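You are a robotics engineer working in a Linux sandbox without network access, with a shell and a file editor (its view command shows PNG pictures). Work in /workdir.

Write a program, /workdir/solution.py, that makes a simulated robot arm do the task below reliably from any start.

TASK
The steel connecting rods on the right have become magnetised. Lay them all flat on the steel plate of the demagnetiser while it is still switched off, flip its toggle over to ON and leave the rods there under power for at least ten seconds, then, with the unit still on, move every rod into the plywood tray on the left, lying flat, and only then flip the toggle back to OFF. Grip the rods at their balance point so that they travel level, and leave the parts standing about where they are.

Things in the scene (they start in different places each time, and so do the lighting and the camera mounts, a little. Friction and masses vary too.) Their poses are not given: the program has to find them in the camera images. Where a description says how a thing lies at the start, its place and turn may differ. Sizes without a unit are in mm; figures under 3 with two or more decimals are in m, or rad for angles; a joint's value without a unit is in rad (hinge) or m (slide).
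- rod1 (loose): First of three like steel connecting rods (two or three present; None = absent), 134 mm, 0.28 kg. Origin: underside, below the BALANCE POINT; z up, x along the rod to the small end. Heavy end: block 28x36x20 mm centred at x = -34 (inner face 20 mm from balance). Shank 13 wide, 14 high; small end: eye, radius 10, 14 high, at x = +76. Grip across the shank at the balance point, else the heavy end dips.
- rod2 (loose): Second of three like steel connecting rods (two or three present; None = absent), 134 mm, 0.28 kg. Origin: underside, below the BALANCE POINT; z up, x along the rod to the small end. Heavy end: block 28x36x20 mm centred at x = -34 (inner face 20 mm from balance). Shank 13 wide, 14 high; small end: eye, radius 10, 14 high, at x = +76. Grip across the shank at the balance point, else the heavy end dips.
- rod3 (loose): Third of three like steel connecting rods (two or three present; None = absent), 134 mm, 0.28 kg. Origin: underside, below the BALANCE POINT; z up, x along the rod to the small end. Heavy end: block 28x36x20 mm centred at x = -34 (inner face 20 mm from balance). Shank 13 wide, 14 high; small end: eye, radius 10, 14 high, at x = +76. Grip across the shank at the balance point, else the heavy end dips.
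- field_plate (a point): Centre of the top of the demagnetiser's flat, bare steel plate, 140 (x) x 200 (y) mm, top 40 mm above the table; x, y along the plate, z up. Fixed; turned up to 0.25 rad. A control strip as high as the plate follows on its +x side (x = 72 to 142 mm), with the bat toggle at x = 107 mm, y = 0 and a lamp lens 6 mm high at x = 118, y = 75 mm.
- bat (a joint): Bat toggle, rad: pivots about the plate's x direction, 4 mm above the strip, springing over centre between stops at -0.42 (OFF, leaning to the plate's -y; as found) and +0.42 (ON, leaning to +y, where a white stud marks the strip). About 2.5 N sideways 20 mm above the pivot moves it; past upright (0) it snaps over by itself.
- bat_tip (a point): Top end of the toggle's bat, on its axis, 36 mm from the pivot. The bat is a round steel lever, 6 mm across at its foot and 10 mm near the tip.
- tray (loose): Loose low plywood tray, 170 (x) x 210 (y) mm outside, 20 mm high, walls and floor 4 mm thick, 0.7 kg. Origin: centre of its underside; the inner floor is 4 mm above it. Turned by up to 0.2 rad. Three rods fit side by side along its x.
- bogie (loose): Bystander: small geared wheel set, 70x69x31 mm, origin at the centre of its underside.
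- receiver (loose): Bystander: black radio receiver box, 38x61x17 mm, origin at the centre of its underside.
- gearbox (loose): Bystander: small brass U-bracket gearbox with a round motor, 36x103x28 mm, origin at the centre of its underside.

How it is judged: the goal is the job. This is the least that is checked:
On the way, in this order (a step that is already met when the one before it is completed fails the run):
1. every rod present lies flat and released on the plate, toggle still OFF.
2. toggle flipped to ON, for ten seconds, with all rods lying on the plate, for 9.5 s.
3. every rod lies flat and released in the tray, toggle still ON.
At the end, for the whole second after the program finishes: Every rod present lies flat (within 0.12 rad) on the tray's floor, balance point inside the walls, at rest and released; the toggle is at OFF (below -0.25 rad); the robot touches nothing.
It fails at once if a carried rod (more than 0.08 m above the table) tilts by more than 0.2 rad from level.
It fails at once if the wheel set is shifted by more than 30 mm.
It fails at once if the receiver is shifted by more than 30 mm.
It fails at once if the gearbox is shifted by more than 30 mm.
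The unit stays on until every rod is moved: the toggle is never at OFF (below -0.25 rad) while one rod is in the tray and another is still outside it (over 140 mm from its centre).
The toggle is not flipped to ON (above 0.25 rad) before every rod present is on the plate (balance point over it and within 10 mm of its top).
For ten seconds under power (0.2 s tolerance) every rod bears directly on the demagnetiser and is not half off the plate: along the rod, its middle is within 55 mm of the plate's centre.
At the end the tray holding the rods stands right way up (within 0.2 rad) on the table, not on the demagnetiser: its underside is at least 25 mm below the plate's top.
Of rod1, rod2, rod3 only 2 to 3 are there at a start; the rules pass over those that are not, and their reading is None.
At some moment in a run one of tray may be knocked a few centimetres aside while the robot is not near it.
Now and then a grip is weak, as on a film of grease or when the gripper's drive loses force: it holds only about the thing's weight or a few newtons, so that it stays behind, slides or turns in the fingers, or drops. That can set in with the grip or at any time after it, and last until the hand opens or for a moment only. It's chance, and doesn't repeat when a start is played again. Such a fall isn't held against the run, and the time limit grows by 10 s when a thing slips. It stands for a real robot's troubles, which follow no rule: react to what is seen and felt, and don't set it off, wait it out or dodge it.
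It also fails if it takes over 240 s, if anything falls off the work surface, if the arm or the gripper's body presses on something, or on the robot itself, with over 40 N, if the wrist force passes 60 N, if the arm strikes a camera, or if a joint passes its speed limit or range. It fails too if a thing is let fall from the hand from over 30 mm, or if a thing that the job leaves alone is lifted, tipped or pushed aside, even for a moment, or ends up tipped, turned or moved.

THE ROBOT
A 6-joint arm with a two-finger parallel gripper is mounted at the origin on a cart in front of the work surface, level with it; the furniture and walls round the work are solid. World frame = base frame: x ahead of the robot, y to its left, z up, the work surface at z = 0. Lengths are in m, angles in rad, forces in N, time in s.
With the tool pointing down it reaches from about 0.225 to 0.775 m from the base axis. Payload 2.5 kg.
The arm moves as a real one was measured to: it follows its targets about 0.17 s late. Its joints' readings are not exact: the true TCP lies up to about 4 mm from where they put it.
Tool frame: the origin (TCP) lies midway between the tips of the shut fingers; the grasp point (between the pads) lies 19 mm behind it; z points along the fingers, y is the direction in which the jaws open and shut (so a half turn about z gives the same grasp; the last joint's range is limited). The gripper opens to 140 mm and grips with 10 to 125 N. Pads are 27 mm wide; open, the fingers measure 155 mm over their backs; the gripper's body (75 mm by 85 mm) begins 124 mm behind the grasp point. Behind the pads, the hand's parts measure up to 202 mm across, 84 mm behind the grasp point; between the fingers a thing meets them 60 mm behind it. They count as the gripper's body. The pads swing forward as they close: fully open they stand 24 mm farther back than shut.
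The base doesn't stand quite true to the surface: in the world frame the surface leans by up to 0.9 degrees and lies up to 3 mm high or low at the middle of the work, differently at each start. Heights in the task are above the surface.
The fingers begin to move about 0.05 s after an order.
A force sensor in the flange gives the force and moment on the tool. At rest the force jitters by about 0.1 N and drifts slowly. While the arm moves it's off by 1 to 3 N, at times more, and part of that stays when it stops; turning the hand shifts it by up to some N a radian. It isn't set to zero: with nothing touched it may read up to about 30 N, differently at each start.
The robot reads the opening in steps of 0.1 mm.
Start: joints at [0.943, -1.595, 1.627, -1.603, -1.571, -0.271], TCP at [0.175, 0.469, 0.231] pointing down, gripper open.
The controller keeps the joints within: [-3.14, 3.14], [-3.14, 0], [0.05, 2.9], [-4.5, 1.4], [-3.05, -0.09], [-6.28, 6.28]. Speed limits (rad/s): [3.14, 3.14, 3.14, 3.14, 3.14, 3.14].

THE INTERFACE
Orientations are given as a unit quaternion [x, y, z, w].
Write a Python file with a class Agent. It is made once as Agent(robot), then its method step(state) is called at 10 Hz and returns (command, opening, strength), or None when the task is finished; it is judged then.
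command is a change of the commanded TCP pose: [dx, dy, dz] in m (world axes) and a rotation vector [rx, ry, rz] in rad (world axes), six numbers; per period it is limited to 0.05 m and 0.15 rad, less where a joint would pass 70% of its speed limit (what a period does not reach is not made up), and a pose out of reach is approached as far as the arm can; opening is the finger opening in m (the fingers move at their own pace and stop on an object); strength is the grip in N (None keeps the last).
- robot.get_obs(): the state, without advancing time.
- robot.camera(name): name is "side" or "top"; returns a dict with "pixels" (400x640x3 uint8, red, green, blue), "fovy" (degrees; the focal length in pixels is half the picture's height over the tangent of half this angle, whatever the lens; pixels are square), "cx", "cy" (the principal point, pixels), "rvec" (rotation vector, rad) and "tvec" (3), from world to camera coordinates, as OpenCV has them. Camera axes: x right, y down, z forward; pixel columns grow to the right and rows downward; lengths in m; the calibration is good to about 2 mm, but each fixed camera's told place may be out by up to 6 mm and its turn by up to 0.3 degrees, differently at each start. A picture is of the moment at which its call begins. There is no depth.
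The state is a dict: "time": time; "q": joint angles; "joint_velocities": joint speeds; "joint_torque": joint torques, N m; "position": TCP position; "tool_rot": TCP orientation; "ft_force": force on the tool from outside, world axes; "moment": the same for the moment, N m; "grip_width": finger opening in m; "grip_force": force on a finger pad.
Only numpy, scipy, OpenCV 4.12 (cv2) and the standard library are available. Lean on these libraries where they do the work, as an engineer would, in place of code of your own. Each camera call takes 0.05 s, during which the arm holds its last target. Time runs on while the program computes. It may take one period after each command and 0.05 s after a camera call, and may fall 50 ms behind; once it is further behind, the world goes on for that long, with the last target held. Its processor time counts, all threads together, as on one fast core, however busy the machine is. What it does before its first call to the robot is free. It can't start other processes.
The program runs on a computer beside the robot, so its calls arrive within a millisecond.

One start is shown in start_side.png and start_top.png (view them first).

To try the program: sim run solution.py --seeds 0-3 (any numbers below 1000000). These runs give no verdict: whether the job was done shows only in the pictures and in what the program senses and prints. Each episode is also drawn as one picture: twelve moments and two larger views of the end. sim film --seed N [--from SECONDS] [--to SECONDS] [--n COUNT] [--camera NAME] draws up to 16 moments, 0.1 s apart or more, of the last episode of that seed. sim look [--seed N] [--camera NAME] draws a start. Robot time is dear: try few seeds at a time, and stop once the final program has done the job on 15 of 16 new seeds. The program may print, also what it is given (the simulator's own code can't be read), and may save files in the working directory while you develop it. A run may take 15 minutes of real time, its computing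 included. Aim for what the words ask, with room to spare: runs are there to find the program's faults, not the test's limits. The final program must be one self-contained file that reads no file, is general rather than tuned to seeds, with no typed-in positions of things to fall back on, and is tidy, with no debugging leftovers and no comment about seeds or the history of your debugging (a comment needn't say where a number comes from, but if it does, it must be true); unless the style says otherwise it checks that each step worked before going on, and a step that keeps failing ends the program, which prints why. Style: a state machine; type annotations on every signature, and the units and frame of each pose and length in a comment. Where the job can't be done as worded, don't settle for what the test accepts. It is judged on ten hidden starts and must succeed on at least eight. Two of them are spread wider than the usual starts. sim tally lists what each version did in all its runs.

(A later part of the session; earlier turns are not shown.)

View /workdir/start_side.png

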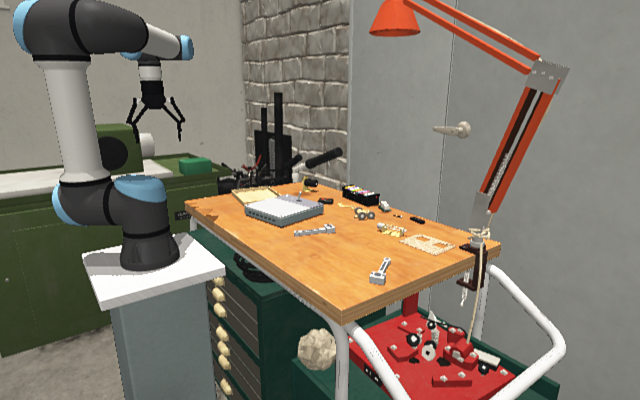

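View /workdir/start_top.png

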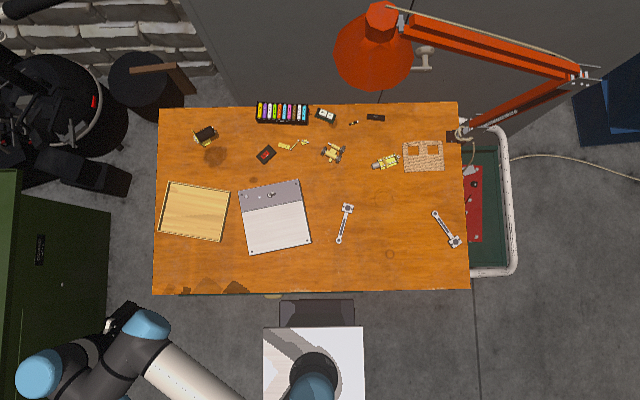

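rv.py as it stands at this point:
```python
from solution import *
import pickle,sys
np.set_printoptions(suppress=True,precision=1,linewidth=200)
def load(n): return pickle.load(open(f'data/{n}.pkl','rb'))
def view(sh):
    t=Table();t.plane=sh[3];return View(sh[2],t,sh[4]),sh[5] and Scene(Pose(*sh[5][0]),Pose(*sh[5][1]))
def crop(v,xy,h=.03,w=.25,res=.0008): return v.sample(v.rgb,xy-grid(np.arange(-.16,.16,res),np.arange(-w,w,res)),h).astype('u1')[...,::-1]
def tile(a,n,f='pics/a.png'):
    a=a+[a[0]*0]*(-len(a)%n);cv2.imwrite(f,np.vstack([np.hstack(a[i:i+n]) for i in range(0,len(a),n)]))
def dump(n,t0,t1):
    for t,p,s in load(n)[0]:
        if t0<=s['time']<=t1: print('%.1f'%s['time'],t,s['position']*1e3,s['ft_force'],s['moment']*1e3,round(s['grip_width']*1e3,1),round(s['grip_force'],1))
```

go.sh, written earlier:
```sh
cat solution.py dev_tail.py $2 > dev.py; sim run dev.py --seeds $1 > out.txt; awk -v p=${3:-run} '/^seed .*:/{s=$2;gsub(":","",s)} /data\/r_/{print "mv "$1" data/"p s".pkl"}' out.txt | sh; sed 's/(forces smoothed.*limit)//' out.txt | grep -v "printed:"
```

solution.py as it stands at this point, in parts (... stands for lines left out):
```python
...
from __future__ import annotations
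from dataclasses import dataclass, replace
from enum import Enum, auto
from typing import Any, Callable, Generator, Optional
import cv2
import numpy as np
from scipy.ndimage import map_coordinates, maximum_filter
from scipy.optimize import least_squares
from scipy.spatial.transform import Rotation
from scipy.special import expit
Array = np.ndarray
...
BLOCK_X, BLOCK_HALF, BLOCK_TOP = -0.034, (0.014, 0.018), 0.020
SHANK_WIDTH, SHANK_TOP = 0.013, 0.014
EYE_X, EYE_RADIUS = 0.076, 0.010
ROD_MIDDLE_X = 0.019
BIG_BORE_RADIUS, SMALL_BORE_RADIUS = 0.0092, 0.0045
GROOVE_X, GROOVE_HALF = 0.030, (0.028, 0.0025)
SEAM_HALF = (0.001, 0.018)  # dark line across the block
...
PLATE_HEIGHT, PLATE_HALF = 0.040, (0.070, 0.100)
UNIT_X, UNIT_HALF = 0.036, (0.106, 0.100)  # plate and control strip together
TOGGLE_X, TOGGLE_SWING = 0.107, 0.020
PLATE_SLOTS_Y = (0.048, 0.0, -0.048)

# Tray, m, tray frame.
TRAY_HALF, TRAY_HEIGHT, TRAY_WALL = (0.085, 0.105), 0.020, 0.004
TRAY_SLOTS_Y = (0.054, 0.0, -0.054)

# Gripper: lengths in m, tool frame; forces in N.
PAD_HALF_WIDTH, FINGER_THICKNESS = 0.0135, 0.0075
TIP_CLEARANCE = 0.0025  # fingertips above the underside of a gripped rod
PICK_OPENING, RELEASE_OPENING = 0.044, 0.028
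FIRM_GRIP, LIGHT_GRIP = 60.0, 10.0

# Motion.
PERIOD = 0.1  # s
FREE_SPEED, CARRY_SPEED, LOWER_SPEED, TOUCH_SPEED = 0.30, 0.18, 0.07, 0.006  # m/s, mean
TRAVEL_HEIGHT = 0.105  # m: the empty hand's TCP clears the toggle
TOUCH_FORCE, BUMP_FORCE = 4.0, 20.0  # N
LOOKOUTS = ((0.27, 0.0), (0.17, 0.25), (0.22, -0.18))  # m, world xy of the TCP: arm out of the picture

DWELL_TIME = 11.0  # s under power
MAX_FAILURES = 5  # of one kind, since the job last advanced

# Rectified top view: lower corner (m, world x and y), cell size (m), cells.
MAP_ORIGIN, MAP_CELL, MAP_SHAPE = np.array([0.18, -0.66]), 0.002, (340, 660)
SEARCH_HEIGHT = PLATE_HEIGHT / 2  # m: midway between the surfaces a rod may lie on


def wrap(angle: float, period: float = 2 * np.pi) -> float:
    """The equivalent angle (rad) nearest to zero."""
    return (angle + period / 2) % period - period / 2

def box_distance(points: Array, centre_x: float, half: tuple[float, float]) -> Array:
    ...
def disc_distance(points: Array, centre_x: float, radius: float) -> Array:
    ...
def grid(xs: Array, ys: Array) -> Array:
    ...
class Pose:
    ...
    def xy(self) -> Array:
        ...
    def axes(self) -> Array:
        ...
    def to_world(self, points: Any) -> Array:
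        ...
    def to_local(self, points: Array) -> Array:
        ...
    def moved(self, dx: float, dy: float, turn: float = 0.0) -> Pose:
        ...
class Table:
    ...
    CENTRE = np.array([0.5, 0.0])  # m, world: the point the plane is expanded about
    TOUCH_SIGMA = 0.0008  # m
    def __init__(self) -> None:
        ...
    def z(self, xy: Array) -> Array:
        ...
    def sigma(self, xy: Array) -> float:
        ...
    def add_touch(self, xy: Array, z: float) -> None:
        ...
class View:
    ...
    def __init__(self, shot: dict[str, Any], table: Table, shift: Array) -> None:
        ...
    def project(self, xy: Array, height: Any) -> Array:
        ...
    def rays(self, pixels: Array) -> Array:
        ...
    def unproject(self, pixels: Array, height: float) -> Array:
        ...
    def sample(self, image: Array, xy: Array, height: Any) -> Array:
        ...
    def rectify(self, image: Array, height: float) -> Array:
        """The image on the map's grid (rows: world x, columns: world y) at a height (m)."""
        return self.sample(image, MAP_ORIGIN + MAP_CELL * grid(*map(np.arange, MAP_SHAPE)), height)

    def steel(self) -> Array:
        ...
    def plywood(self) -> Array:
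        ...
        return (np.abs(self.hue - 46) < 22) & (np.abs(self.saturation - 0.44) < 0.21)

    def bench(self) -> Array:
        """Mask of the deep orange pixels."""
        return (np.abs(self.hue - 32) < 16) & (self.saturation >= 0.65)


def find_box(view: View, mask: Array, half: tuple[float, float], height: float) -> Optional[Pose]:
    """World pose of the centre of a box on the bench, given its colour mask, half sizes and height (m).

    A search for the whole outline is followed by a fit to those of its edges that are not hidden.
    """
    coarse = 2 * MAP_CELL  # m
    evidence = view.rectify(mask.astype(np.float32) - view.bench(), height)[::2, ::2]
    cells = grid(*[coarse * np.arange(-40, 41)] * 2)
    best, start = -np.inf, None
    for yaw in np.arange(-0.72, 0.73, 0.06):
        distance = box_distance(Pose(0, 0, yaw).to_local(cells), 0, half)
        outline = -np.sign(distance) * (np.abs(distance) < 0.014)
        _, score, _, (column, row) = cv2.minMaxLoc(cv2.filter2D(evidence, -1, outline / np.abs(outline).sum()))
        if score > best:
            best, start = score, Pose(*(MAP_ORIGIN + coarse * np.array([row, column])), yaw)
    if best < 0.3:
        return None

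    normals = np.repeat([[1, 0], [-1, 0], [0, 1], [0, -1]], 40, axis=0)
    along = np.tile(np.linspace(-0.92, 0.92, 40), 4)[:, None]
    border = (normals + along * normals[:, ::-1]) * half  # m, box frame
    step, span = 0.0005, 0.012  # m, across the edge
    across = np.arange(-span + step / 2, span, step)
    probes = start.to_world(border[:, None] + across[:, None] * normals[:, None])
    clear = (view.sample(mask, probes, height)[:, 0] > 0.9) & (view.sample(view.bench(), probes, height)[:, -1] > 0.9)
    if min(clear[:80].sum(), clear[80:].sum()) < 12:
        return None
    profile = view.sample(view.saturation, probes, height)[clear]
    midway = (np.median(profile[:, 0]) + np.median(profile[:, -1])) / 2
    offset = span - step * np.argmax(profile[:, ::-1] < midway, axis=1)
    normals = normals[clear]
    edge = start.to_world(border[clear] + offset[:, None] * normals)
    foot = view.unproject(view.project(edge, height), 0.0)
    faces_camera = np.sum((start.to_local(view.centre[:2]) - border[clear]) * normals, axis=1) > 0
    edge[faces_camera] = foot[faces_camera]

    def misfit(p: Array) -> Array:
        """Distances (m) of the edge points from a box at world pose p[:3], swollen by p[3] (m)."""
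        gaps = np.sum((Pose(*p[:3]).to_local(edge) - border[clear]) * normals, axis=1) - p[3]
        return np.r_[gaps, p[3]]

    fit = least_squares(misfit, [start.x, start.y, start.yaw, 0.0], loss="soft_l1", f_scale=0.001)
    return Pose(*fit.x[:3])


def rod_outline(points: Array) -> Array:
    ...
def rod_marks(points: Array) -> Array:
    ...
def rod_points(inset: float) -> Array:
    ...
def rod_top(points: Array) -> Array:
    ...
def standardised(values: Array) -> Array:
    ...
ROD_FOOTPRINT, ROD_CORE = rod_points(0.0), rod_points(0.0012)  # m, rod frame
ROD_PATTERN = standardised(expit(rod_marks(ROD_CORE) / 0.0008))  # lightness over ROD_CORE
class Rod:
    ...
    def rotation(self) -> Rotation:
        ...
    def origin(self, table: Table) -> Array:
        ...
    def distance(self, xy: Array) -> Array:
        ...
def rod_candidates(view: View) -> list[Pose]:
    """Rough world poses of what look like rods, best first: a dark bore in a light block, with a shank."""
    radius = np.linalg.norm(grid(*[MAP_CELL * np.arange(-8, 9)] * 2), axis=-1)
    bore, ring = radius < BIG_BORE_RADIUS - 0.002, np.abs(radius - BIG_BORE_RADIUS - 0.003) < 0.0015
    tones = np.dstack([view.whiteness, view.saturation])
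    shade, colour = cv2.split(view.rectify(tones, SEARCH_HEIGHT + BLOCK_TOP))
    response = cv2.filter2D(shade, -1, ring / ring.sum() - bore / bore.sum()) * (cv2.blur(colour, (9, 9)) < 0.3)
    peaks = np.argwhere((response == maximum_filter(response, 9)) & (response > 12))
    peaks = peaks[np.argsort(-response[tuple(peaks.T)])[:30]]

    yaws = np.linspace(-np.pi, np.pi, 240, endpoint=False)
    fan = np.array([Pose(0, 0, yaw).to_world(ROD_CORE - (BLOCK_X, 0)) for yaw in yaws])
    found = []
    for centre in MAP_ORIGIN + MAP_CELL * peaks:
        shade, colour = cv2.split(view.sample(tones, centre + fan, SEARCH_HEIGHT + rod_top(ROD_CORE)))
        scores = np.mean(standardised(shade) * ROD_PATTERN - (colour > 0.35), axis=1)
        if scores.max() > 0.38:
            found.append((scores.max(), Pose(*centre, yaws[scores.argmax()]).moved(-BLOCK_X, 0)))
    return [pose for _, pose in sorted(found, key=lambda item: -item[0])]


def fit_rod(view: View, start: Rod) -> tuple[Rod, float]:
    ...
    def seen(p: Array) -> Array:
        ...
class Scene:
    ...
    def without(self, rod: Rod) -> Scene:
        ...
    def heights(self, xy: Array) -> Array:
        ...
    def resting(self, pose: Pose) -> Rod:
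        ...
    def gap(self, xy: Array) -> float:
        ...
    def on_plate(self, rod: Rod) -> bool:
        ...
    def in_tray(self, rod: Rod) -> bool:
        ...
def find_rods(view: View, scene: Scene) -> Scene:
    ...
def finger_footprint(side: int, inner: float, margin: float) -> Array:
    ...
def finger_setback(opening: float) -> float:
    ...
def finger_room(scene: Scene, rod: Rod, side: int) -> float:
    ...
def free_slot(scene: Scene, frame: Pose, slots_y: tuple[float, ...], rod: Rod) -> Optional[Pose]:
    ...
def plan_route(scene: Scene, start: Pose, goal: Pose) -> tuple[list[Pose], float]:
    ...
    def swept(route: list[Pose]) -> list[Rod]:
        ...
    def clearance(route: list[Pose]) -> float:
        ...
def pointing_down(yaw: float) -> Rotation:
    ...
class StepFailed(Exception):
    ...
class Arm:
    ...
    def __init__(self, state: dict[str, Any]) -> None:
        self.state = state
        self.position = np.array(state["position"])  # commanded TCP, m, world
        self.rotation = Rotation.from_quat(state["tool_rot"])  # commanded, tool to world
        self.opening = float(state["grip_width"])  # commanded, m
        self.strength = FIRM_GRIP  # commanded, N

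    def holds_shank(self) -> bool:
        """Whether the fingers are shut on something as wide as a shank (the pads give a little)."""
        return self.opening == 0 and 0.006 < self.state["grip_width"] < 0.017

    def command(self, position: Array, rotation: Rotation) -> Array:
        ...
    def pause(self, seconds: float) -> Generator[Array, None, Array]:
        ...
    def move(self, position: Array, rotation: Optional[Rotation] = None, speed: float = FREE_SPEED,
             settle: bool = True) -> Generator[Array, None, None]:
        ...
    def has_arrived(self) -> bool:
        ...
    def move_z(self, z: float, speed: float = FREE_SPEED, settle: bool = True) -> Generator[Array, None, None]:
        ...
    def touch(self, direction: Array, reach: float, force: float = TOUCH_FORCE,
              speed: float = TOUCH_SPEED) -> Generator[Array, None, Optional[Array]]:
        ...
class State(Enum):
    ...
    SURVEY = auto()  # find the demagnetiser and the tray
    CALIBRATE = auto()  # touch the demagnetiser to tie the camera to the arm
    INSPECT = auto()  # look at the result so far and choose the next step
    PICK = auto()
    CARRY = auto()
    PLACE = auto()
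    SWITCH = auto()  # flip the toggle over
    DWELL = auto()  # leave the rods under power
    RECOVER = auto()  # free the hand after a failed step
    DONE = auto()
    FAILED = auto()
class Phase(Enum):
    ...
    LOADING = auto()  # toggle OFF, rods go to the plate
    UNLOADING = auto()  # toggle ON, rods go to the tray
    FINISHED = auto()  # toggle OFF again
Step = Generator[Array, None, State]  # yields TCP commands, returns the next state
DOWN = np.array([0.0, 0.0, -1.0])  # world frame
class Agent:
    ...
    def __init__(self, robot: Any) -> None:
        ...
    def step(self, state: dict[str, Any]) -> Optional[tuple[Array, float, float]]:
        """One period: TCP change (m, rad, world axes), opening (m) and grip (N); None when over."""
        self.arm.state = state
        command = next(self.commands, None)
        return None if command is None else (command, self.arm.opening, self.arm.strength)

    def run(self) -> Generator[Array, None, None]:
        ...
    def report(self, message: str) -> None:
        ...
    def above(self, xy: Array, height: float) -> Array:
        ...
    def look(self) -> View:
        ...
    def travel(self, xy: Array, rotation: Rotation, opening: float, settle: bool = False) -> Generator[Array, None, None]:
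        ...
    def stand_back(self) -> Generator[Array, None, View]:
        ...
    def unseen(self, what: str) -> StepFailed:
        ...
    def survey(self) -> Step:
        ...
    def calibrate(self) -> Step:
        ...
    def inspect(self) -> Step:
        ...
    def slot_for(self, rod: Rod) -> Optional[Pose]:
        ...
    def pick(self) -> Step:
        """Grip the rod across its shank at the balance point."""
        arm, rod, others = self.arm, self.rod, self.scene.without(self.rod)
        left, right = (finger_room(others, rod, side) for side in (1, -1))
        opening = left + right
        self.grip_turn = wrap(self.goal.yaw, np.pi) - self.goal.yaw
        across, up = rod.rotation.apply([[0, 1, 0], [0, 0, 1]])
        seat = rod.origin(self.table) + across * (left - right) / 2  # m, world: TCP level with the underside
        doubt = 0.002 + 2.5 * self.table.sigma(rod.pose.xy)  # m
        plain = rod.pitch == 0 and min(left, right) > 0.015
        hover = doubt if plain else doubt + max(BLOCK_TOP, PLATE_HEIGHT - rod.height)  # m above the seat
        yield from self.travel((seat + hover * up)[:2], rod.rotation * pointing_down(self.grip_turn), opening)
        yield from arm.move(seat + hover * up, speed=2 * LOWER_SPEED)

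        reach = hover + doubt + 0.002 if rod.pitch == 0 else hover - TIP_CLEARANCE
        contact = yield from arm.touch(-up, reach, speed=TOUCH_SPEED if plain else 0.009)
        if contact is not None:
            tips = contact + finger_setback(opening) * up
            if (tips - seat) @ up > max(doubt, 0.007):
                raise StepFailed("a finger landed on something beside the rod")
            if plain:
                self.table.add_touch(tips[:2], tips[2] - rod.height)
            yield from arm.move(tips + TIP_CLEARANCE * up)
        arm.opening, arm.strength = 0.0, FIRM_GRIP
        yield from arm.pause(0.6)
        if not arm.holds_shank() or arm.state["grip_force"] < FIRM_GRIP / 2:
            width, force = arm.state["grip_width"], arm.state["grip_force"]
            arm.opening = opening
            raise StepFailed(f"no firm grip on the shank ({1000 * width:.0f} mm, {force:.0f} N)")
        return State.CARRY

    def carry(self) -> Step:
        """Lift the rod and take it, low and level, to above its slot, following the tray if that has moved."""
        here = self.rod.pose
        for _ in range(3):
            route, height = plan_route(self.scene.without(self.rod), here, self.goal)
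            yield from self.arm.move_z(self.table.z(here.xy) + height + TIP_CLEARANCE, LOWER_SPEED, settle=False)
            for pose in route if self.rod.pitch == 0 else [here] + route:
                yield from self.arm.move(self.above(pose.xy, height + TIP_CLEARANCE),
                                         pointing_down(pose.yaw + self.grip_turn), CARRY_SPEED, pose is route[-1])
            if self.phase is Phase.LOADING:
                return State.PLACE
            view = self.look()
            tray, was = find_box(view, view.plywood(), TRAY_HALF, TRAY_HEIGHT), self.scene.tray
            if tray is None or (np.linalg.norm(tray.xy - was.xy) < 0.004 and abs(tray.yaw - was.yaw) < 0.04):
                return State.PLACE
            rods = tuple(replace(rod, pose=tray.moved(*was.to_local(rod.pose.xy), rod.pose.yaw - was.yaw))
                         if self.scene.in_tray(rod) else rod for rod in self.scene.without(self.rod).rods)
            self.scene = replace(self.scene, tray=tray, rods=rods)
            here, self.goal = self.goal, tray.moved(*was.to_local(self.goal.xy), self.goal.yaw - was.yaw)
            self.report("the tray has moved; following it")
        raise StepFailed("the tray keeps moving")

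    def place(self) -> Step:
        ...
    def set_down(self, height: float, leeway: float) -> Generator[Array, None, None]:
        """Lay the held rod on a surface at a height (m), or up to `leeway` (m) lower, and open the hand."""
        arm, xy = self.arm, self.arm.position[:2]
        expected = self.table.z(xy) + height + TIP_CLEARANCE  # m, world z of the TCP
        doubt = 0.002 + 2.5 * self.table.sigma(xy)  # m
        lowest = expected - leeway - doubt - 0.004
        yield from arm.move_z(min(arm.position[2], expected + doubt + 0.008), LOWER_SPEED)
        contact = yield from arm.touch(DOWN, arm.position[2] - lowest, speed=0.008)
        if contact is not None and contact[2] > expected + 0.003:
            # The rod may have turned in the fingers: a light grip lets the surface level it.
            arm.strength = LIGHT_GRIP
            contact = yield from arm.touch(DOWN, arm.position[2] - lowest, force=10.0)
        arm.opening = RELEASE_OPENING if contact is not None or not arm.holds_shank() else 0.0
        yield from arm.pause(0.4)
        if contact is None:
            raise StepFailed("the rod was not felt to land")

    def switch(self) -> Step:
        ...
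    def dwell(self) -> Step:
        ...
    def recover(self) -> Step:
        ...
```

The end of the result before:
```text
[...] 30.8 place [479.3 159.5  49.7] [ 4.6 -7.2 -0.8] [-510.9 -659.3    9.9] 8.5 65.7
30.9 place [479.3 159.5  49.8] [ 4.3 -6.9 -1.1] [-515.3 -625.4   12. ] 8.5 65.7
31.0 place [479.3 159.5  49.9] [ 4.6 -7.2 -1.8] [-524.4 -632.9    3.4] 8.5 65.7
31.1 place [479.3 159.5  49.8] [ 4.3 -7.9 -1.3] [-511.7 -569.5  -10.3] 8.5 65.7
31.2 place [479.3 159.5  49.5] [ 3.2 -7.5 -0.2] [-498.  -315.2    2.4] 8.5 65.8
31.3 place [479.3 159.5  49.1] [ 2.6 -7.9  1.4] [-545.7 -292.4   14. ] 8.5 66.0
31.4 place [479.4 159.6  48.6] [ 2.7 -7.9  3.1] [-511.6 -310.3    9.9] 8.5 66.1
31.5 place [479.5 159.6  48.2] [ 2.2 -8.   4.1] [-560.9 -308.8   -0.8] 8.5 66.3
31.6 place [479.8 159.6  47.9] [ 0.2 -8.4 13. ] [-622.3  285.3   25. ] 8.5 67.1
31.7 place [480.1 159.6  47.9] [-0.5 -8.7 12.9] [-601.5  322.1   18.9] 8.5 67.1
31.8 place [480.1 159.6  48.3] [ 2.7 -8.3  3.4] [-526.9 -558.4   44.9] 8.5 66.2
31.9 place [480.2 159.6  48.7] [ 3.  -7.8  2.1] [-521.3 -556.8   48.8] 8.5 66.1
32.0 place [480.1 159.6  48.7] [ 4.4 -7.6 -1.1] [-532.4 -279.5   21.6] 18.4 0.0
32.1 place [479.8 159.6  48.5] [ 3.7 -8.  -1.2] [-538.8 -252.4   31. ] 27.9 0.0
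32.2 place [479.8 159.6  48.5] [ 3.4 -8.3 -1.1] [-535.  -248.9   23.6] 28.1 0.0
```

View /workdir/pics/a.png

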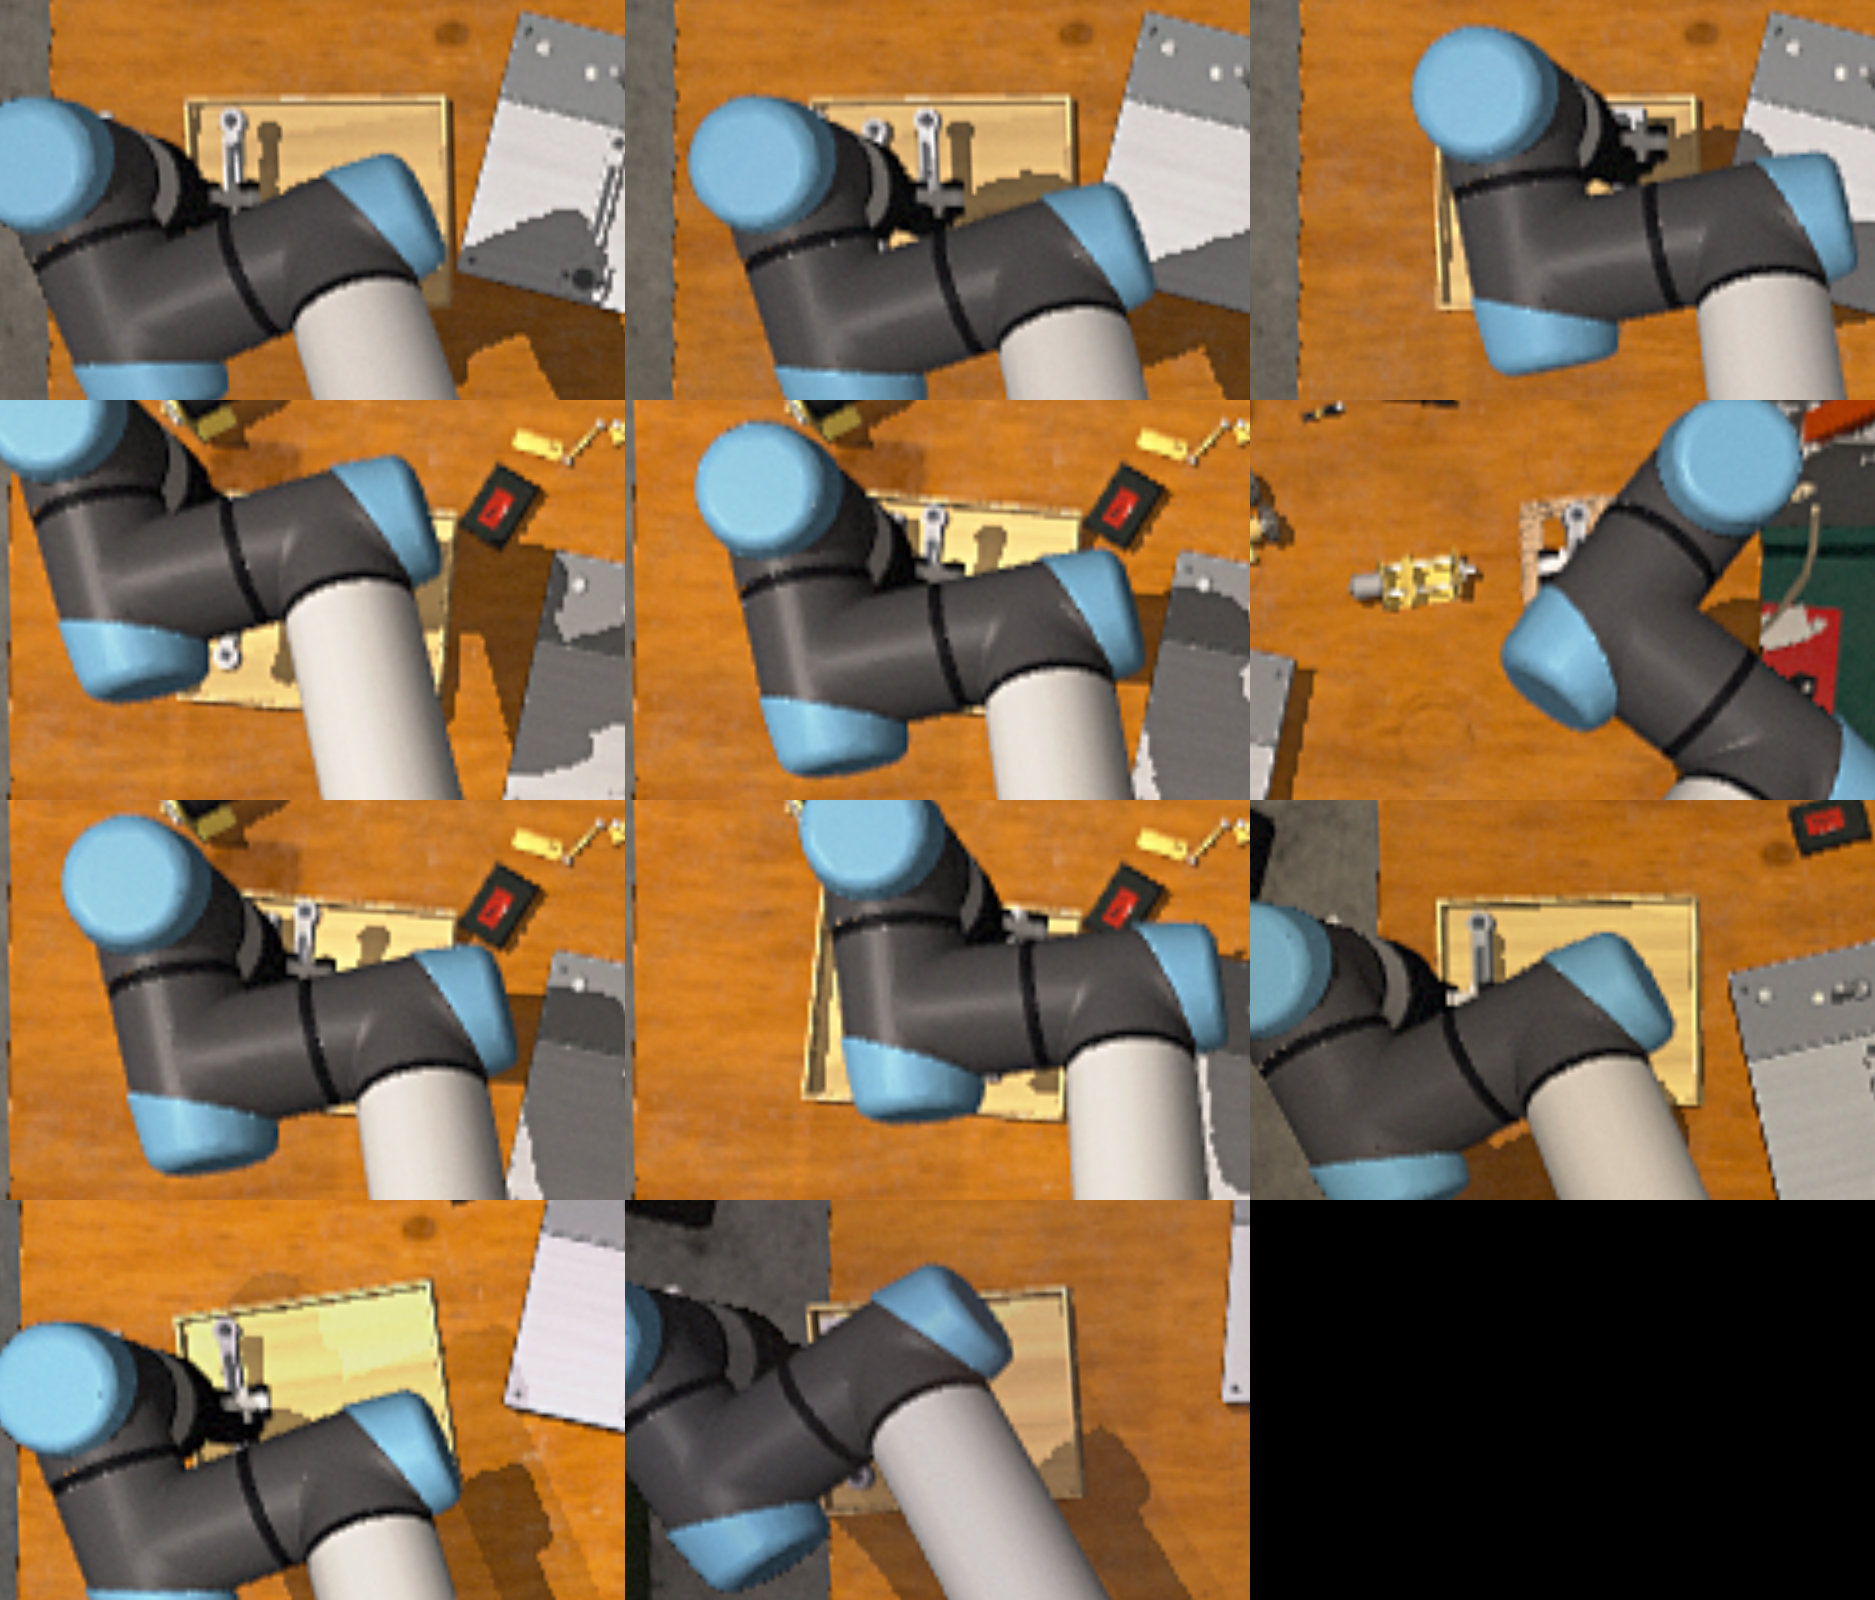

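```bash
cd /workdir; python3 - <<'E'
s=open('solution.py').read()
def rep(a,b,n=1):
    global s
    assert s.count(a)==n,(a,s.count(a));s=s.replace(a,b)
a=s.index("def find_box(");b=s.index("    normals = np.repeat")
s=s[:a]+'''def find_box(view: View, mask: Array, half: tuple[float, float], height: float,
             near: Optional[Pose] = None) -> Optional[Pose]:
    """World pose of the centre of a box on the bench, given its colour mask, half sizes and height (m).

    A search for the outline is followed by a fit to those of its edges that are not hidden.
    Most of the box may be hidden if the search is kept `near` a world pose.
    """
    evidence = view.rectify(mask.astype(np.float32) - view.bench(), height)[::2, ::2]
    centres = MAP_POINTS[::2, ::2]
    allowed = None if near is None else np.uint8(np.linalg.norm(centres - near.xy, axis=-1) < 0.08)
    cells = grid(*[2 * MAP_CELL * np.arange(-40, 41)] * 2)
    best, start = 0.45 if near is None else 0.18, None
    for yaw in np.arange(-0.72, 0.73, 0.06):
        distance = box_distance(Pose(0, 0, yaw).to_local(cells), 0, half)
        outline = -np.sign(distance) * (np.abs(distance) < 0.014)
        _, score, _, cell = cv2.minMaxLoc(cv2.filter2D(evidence, -1, outline / np.abs(outline).sum()), allowed)
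        if score > best:
            best, start = score, Pose(*centres[cell[::-1]], yaw)
    if start is None:
        return None

'''+s[b:]
rep('''# Rectified top view: lower corner (m, world x and y), cell size (m), cells.
MAP_ORIGIN, MAP_CELL, MAP_SHAPE = np.array([0.18, -0.66]), 0.002, (340, 660)
''','''# Rectified top view: its cell size (m) and the cells' world xy (m).
MAP_CELL = 0.002
MAP_POINTS = np.stack(np.mgrid[0.18:0.86:MAP_CELL, -0.66:0.66:MAP_CELL], axis=-1)
''')
rep("MAP_ORIGIN + MAP_CELL * grid(*map(np.arange, MAP_SHAPE))","MAP_POINTS")
rep("MAP_ORIGIN + MAP_CELL * peaks","MAP_POINTS[tuple(peaks.T)]")
rep('''            view = self.look()
            tray, was = find_box(view, view.plywood(), TRAY_HALF, TRAY_HEIGHT), self.scene.tray
''','''            view, was = self.look(), self.scene.tray
            tray = find_box(view, view.plywood(), TRAY_HALF, TRAY_HEIGHT, near=was)
''')
rep("TIP_CLEARANCE = 0.0025","TIP_CLEARANCE = 0.0018")
rep("FIRM_GRIP, LIGHT_GRIP = 60.0, 10.0","GRIP_FORCE = 60.0")
rep("        self.strength = FIRM_GRIP  # commanded, N\n","")
rep("self.arm.strength)","GRIP_FORCE)")
rep("arm.opening, arm.strength = 0.0, FIRM_GRIP","arm.opening = 0.0")
rep("FIRM_GRIP / 2","GRIP_FORCE / 2")
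rep("self.opening == 0 and","self.opening < SHANK_WIDTH and")
rep("expected + 0.003:","expected + 0.006:")
rep("a light grip lets","a loosened grip lets")
rep("arm.strength = LIGHT_GRIP","arm.opening = SHANK_WIDTH - 0.001")
open('solution.py','w').write(s)
E
cat > t4.py <<'E'
from rv import *
for i in range(9):
    o=[];last=None
    for sh in load(f'run{i}')[1]:
        v,sc=view(sh)
        if sh[1]=='inspect': last=find_box(v,v.plywood(),TRAY_HALF,TRAY_HEIGHT);o.append('.' if last else 'MISS')
        if sh[1]=='carry':
            t=find_box(v,v.plywood(),TRAY_HALF,TRAY_HEIGHT,last.moved(.03,-.03));o.append(t and ((t.xy-last.xy)*1e3,round(float(t.yaw-last.yaw),3)))
    print(i,*o)
E
python3 t4.py
cat > inj.py <<'E'

Dev=Agent
class Agent(Dev):
    done=set();left=0;rng=None
    def step(s,st):
        r=super().step(st)
        if r is None: return r
        if s.tag=='carry':
            if s.rng is None: s.rng=np.random.default_rng(int(s.name[7:15]));s.u=s.rng.random(2)
            p=st['position'][:2]
            if s.phase is Phase.LOADING: d=s.scene.plate.to_local(p)[1]+.1
            elif s.u[1]<.5: d=s.scene.plate.to_local(p)[1]-.1
            else: d=s.scene.tray.to_local(p)[1]+.103
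            if s.progress not in s.done and d>-.065+.035*s.u[0]:
                s.done.add(s.progress);s.left=2;s.u=s.rng.random(2);s.report('INJECT')
        if s.left: s.left-=1;return r[0],.0155,r[2]
        return r
E
time sh go.sh 3-6 inj.py inj
```

```text
0 . . . . . (array([ 0.4, -0.1]), -0.001) . (array([ 0.7, -0.4]), 0.002) . None . .
1 . . . . (array([ 0.8, -0.4]), -0.001) . . . . .
2 . . . . . . . (array([-0.5, -0.7]), 0.004) . None (array([-0., -0.]), 0.0) None . (array([0.1, 0.2]), -0.0) . .
3 . . . . . (array([-0.1,  0.4]), 0.001) . . . . .
4 . . . . (array([0.2, 0. ]), 0.001) . . . . .
5 . . . . (array([ 0.4, -0.4]), 0.002) . . . . .
6 . . . . (array([-0.1, -0.7]), 0.002) . . . . .
7 . . . . . (array([-0.6, -0.4]), 0.003) . . . . .
8 . . . . . . (array([ 1. , -0.1]), -0.001) . . . . .
seed 3: ran (44.82 s, 5.27 s of it while the program computed)
  peaks : {'wrist_N': 23.7, 'joint_speed': 0.66}
      28.1 s  INJECT
      28.5 s  CARRY failed: the rod slipped out of the fingers; trying again
      30.8 s  INSPECT failed: cannot see every rod; trying again
      33.5 s  INSPECT failed: cannot see every rod; trying again
      36.7 s  INSPECT failed: cannot see every rod; trying again
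      39.6 s  INSPECT failed: cannot see every rod; trying again
      42.4 s  INSPECT failed: cannot see every rod; giving up
    data/r_94214278.pkl shift[-1.4  7.2] z-3.7 pi-2.2
seed 4: ran (150.67 s, 9.57 s of it while the program computed)
  peaks : {'wrist_N': 22.4, 'joint_speed': 0.34}
      26.1 s  INJECT
      26.5 s  CARRY failed: the rod slipped out of the fingers; trying again
       rods [[0.471, -0.036, 0.124, 0.04, 0.0, 0.0], [0.579, -0.391, 3.029, 0.0, 0.0, 0.0]]
      50.1 s  INJECT
      50.5 s  CARRY failed: the rod slipped out of the fingers; trying again
       rods [[0.523, 0.056, -0.221, 0.04, 0.0, 0.0], [0.494, -0.124, 2.918, 0.0, 0.0, 0.0]]
      72.3 s  the toggle is ON
      89.3 s  PICK failed: no firm grip on the shank (12 mm, 10 N); trying again
       rods [[0.523, 0.055, -0.228, 0.04, 0.0, 0.0], [0.55, 0.001, 2.926, 0.04, 0.0, 0.0]]
      98.0 s  INJECT
      98.4 s  CARRY failed: the rod slipped out of the fingers; trying again
       rods [[0.55, 0.001, 2.926, 0.04, 0.0, 0.0], [0.507, 0.147, 0.165, 0.0, 0.0, 0.0]]
     124.2 s  INJECT
     124.6 s  CARRY failed: the rod slipped out of the fingers; trying again
       rods [[0.537, 0.086, 3.029, 0.04, 0.0, 0.0], [0.462, 0.321, 0.141, 0.004, 0.0, 0.0]]
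     146.3 s  the toggle is OFF
     148.4 s  done: 2 rods lie in the tray and the toggle is OFF
    data/r_70932206.pkl shift[4.5 0.3] z3.7 pi-0.4 pi38.8 pl41.9 err(0.9,-1.3,-0.01)| pi-1.3 pi-1.2 pl41.8 err(0.8,-1.5,-0.00)| face8.3 pi38.8 pi38.9 pi0.1 pl7.0 err(1.7,-1.6,-0.00)| pi38.7 pi38.9 pl6.7 err(1.1,-1.8,-0.01)| face2.6
seed 5: ran (68.66 s, 7.21 s of it while the program computed)
  peaks : {'wrist_N': 26.44, 'joint_speed': 0.66}
      27.7 s  INJECT
      28.1 s  CARRY failed: the rod slipped out of the fingers; trying again
       rods [[0.41, -0.322, -0.205, 0.0, 0.0, 0.0], [0.461, -0.023, -0.086, 0.0, 0.0, 0.0]]
      52.0 s  INJECT
      52.4 s  CARRY failed: the rod slipped out of the fingers; trying again
      54.7 s  INSPECT failed: cannot see every rod; trying again
      57.4 s  INSPECT failed: cannot see every rod; trying again
      60.7 s  INSPECT failed: cannot see every rod; trying again
      63.3 s  INSPECT failed: cannot see every rod; trying again
      66.6 s  INSPECT failed: cannot see every rod; giving up
    data/r_13963268.pkl shift[-1.   1.8] z0.1 pi-3.9 pi-0.8 pl43.4 err(1.4,-1.3,0.00)| pi-2.3
seed 6: ran (121.9 s, 8.5 s of it while the program computed)
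  peaks : {'wrist_N': 25.87, 'joint_speed': 0.39}
      26.0 s  INJECT
      54.3 s  INJECT
      54.7 s  CARRY failed: the rod slipped out of the fingers; trying again
       rods [[0.476, 0.009, -0.188, 0.04, 0.0, 0.0], [0.516, 0.135, 3.083, 0.04, 0.0, 0.0]]
      75.8 s  the toggle is ON
      92.5 s  INJECT
     108.1 s  INJECT
     108.5 s  CARRY failed: the rod slipped out of the fingers; trying again
       rods [[0.428, 0.352, -0.013, 0.004, 0.0, 0.0], [0.445, 0.478, -3.067, 0.004, 0.0, 0.0]]
     117.4 s  the toggle is OFF
     119.5 s  done: 2 rods lie in the tray and the toggle is OFF
    data/r_63818804.pkl shift[-2.4  3.8] z3.4 pi-1.7 pl40.3 err(-18.7,-184.8,0.09)| pi-1.0 pl42.3 err(0.0,-0.7,0.00)| pi-0.9 pi39.0 pl42.3 err(0.1,-0.9,0.00)| face6.8 pi39.1 pl14.7 pl14.3 err(0.1,0.3,0.00)| pi39.0 face4.0
seed 3 drawn, picture: /workdir/pics/film_34_3.png
seed 4 drawn, picture: /workdir/pics/film_34_4.png
seed 5 drawn, picture: /workdir/pics/film_34_5.png
seed 6 drawn, picture: /workdir/pics/film_34_6.png
4 run

real	4m2.744s
user	0m0.044s
sys	0m0.028s
```

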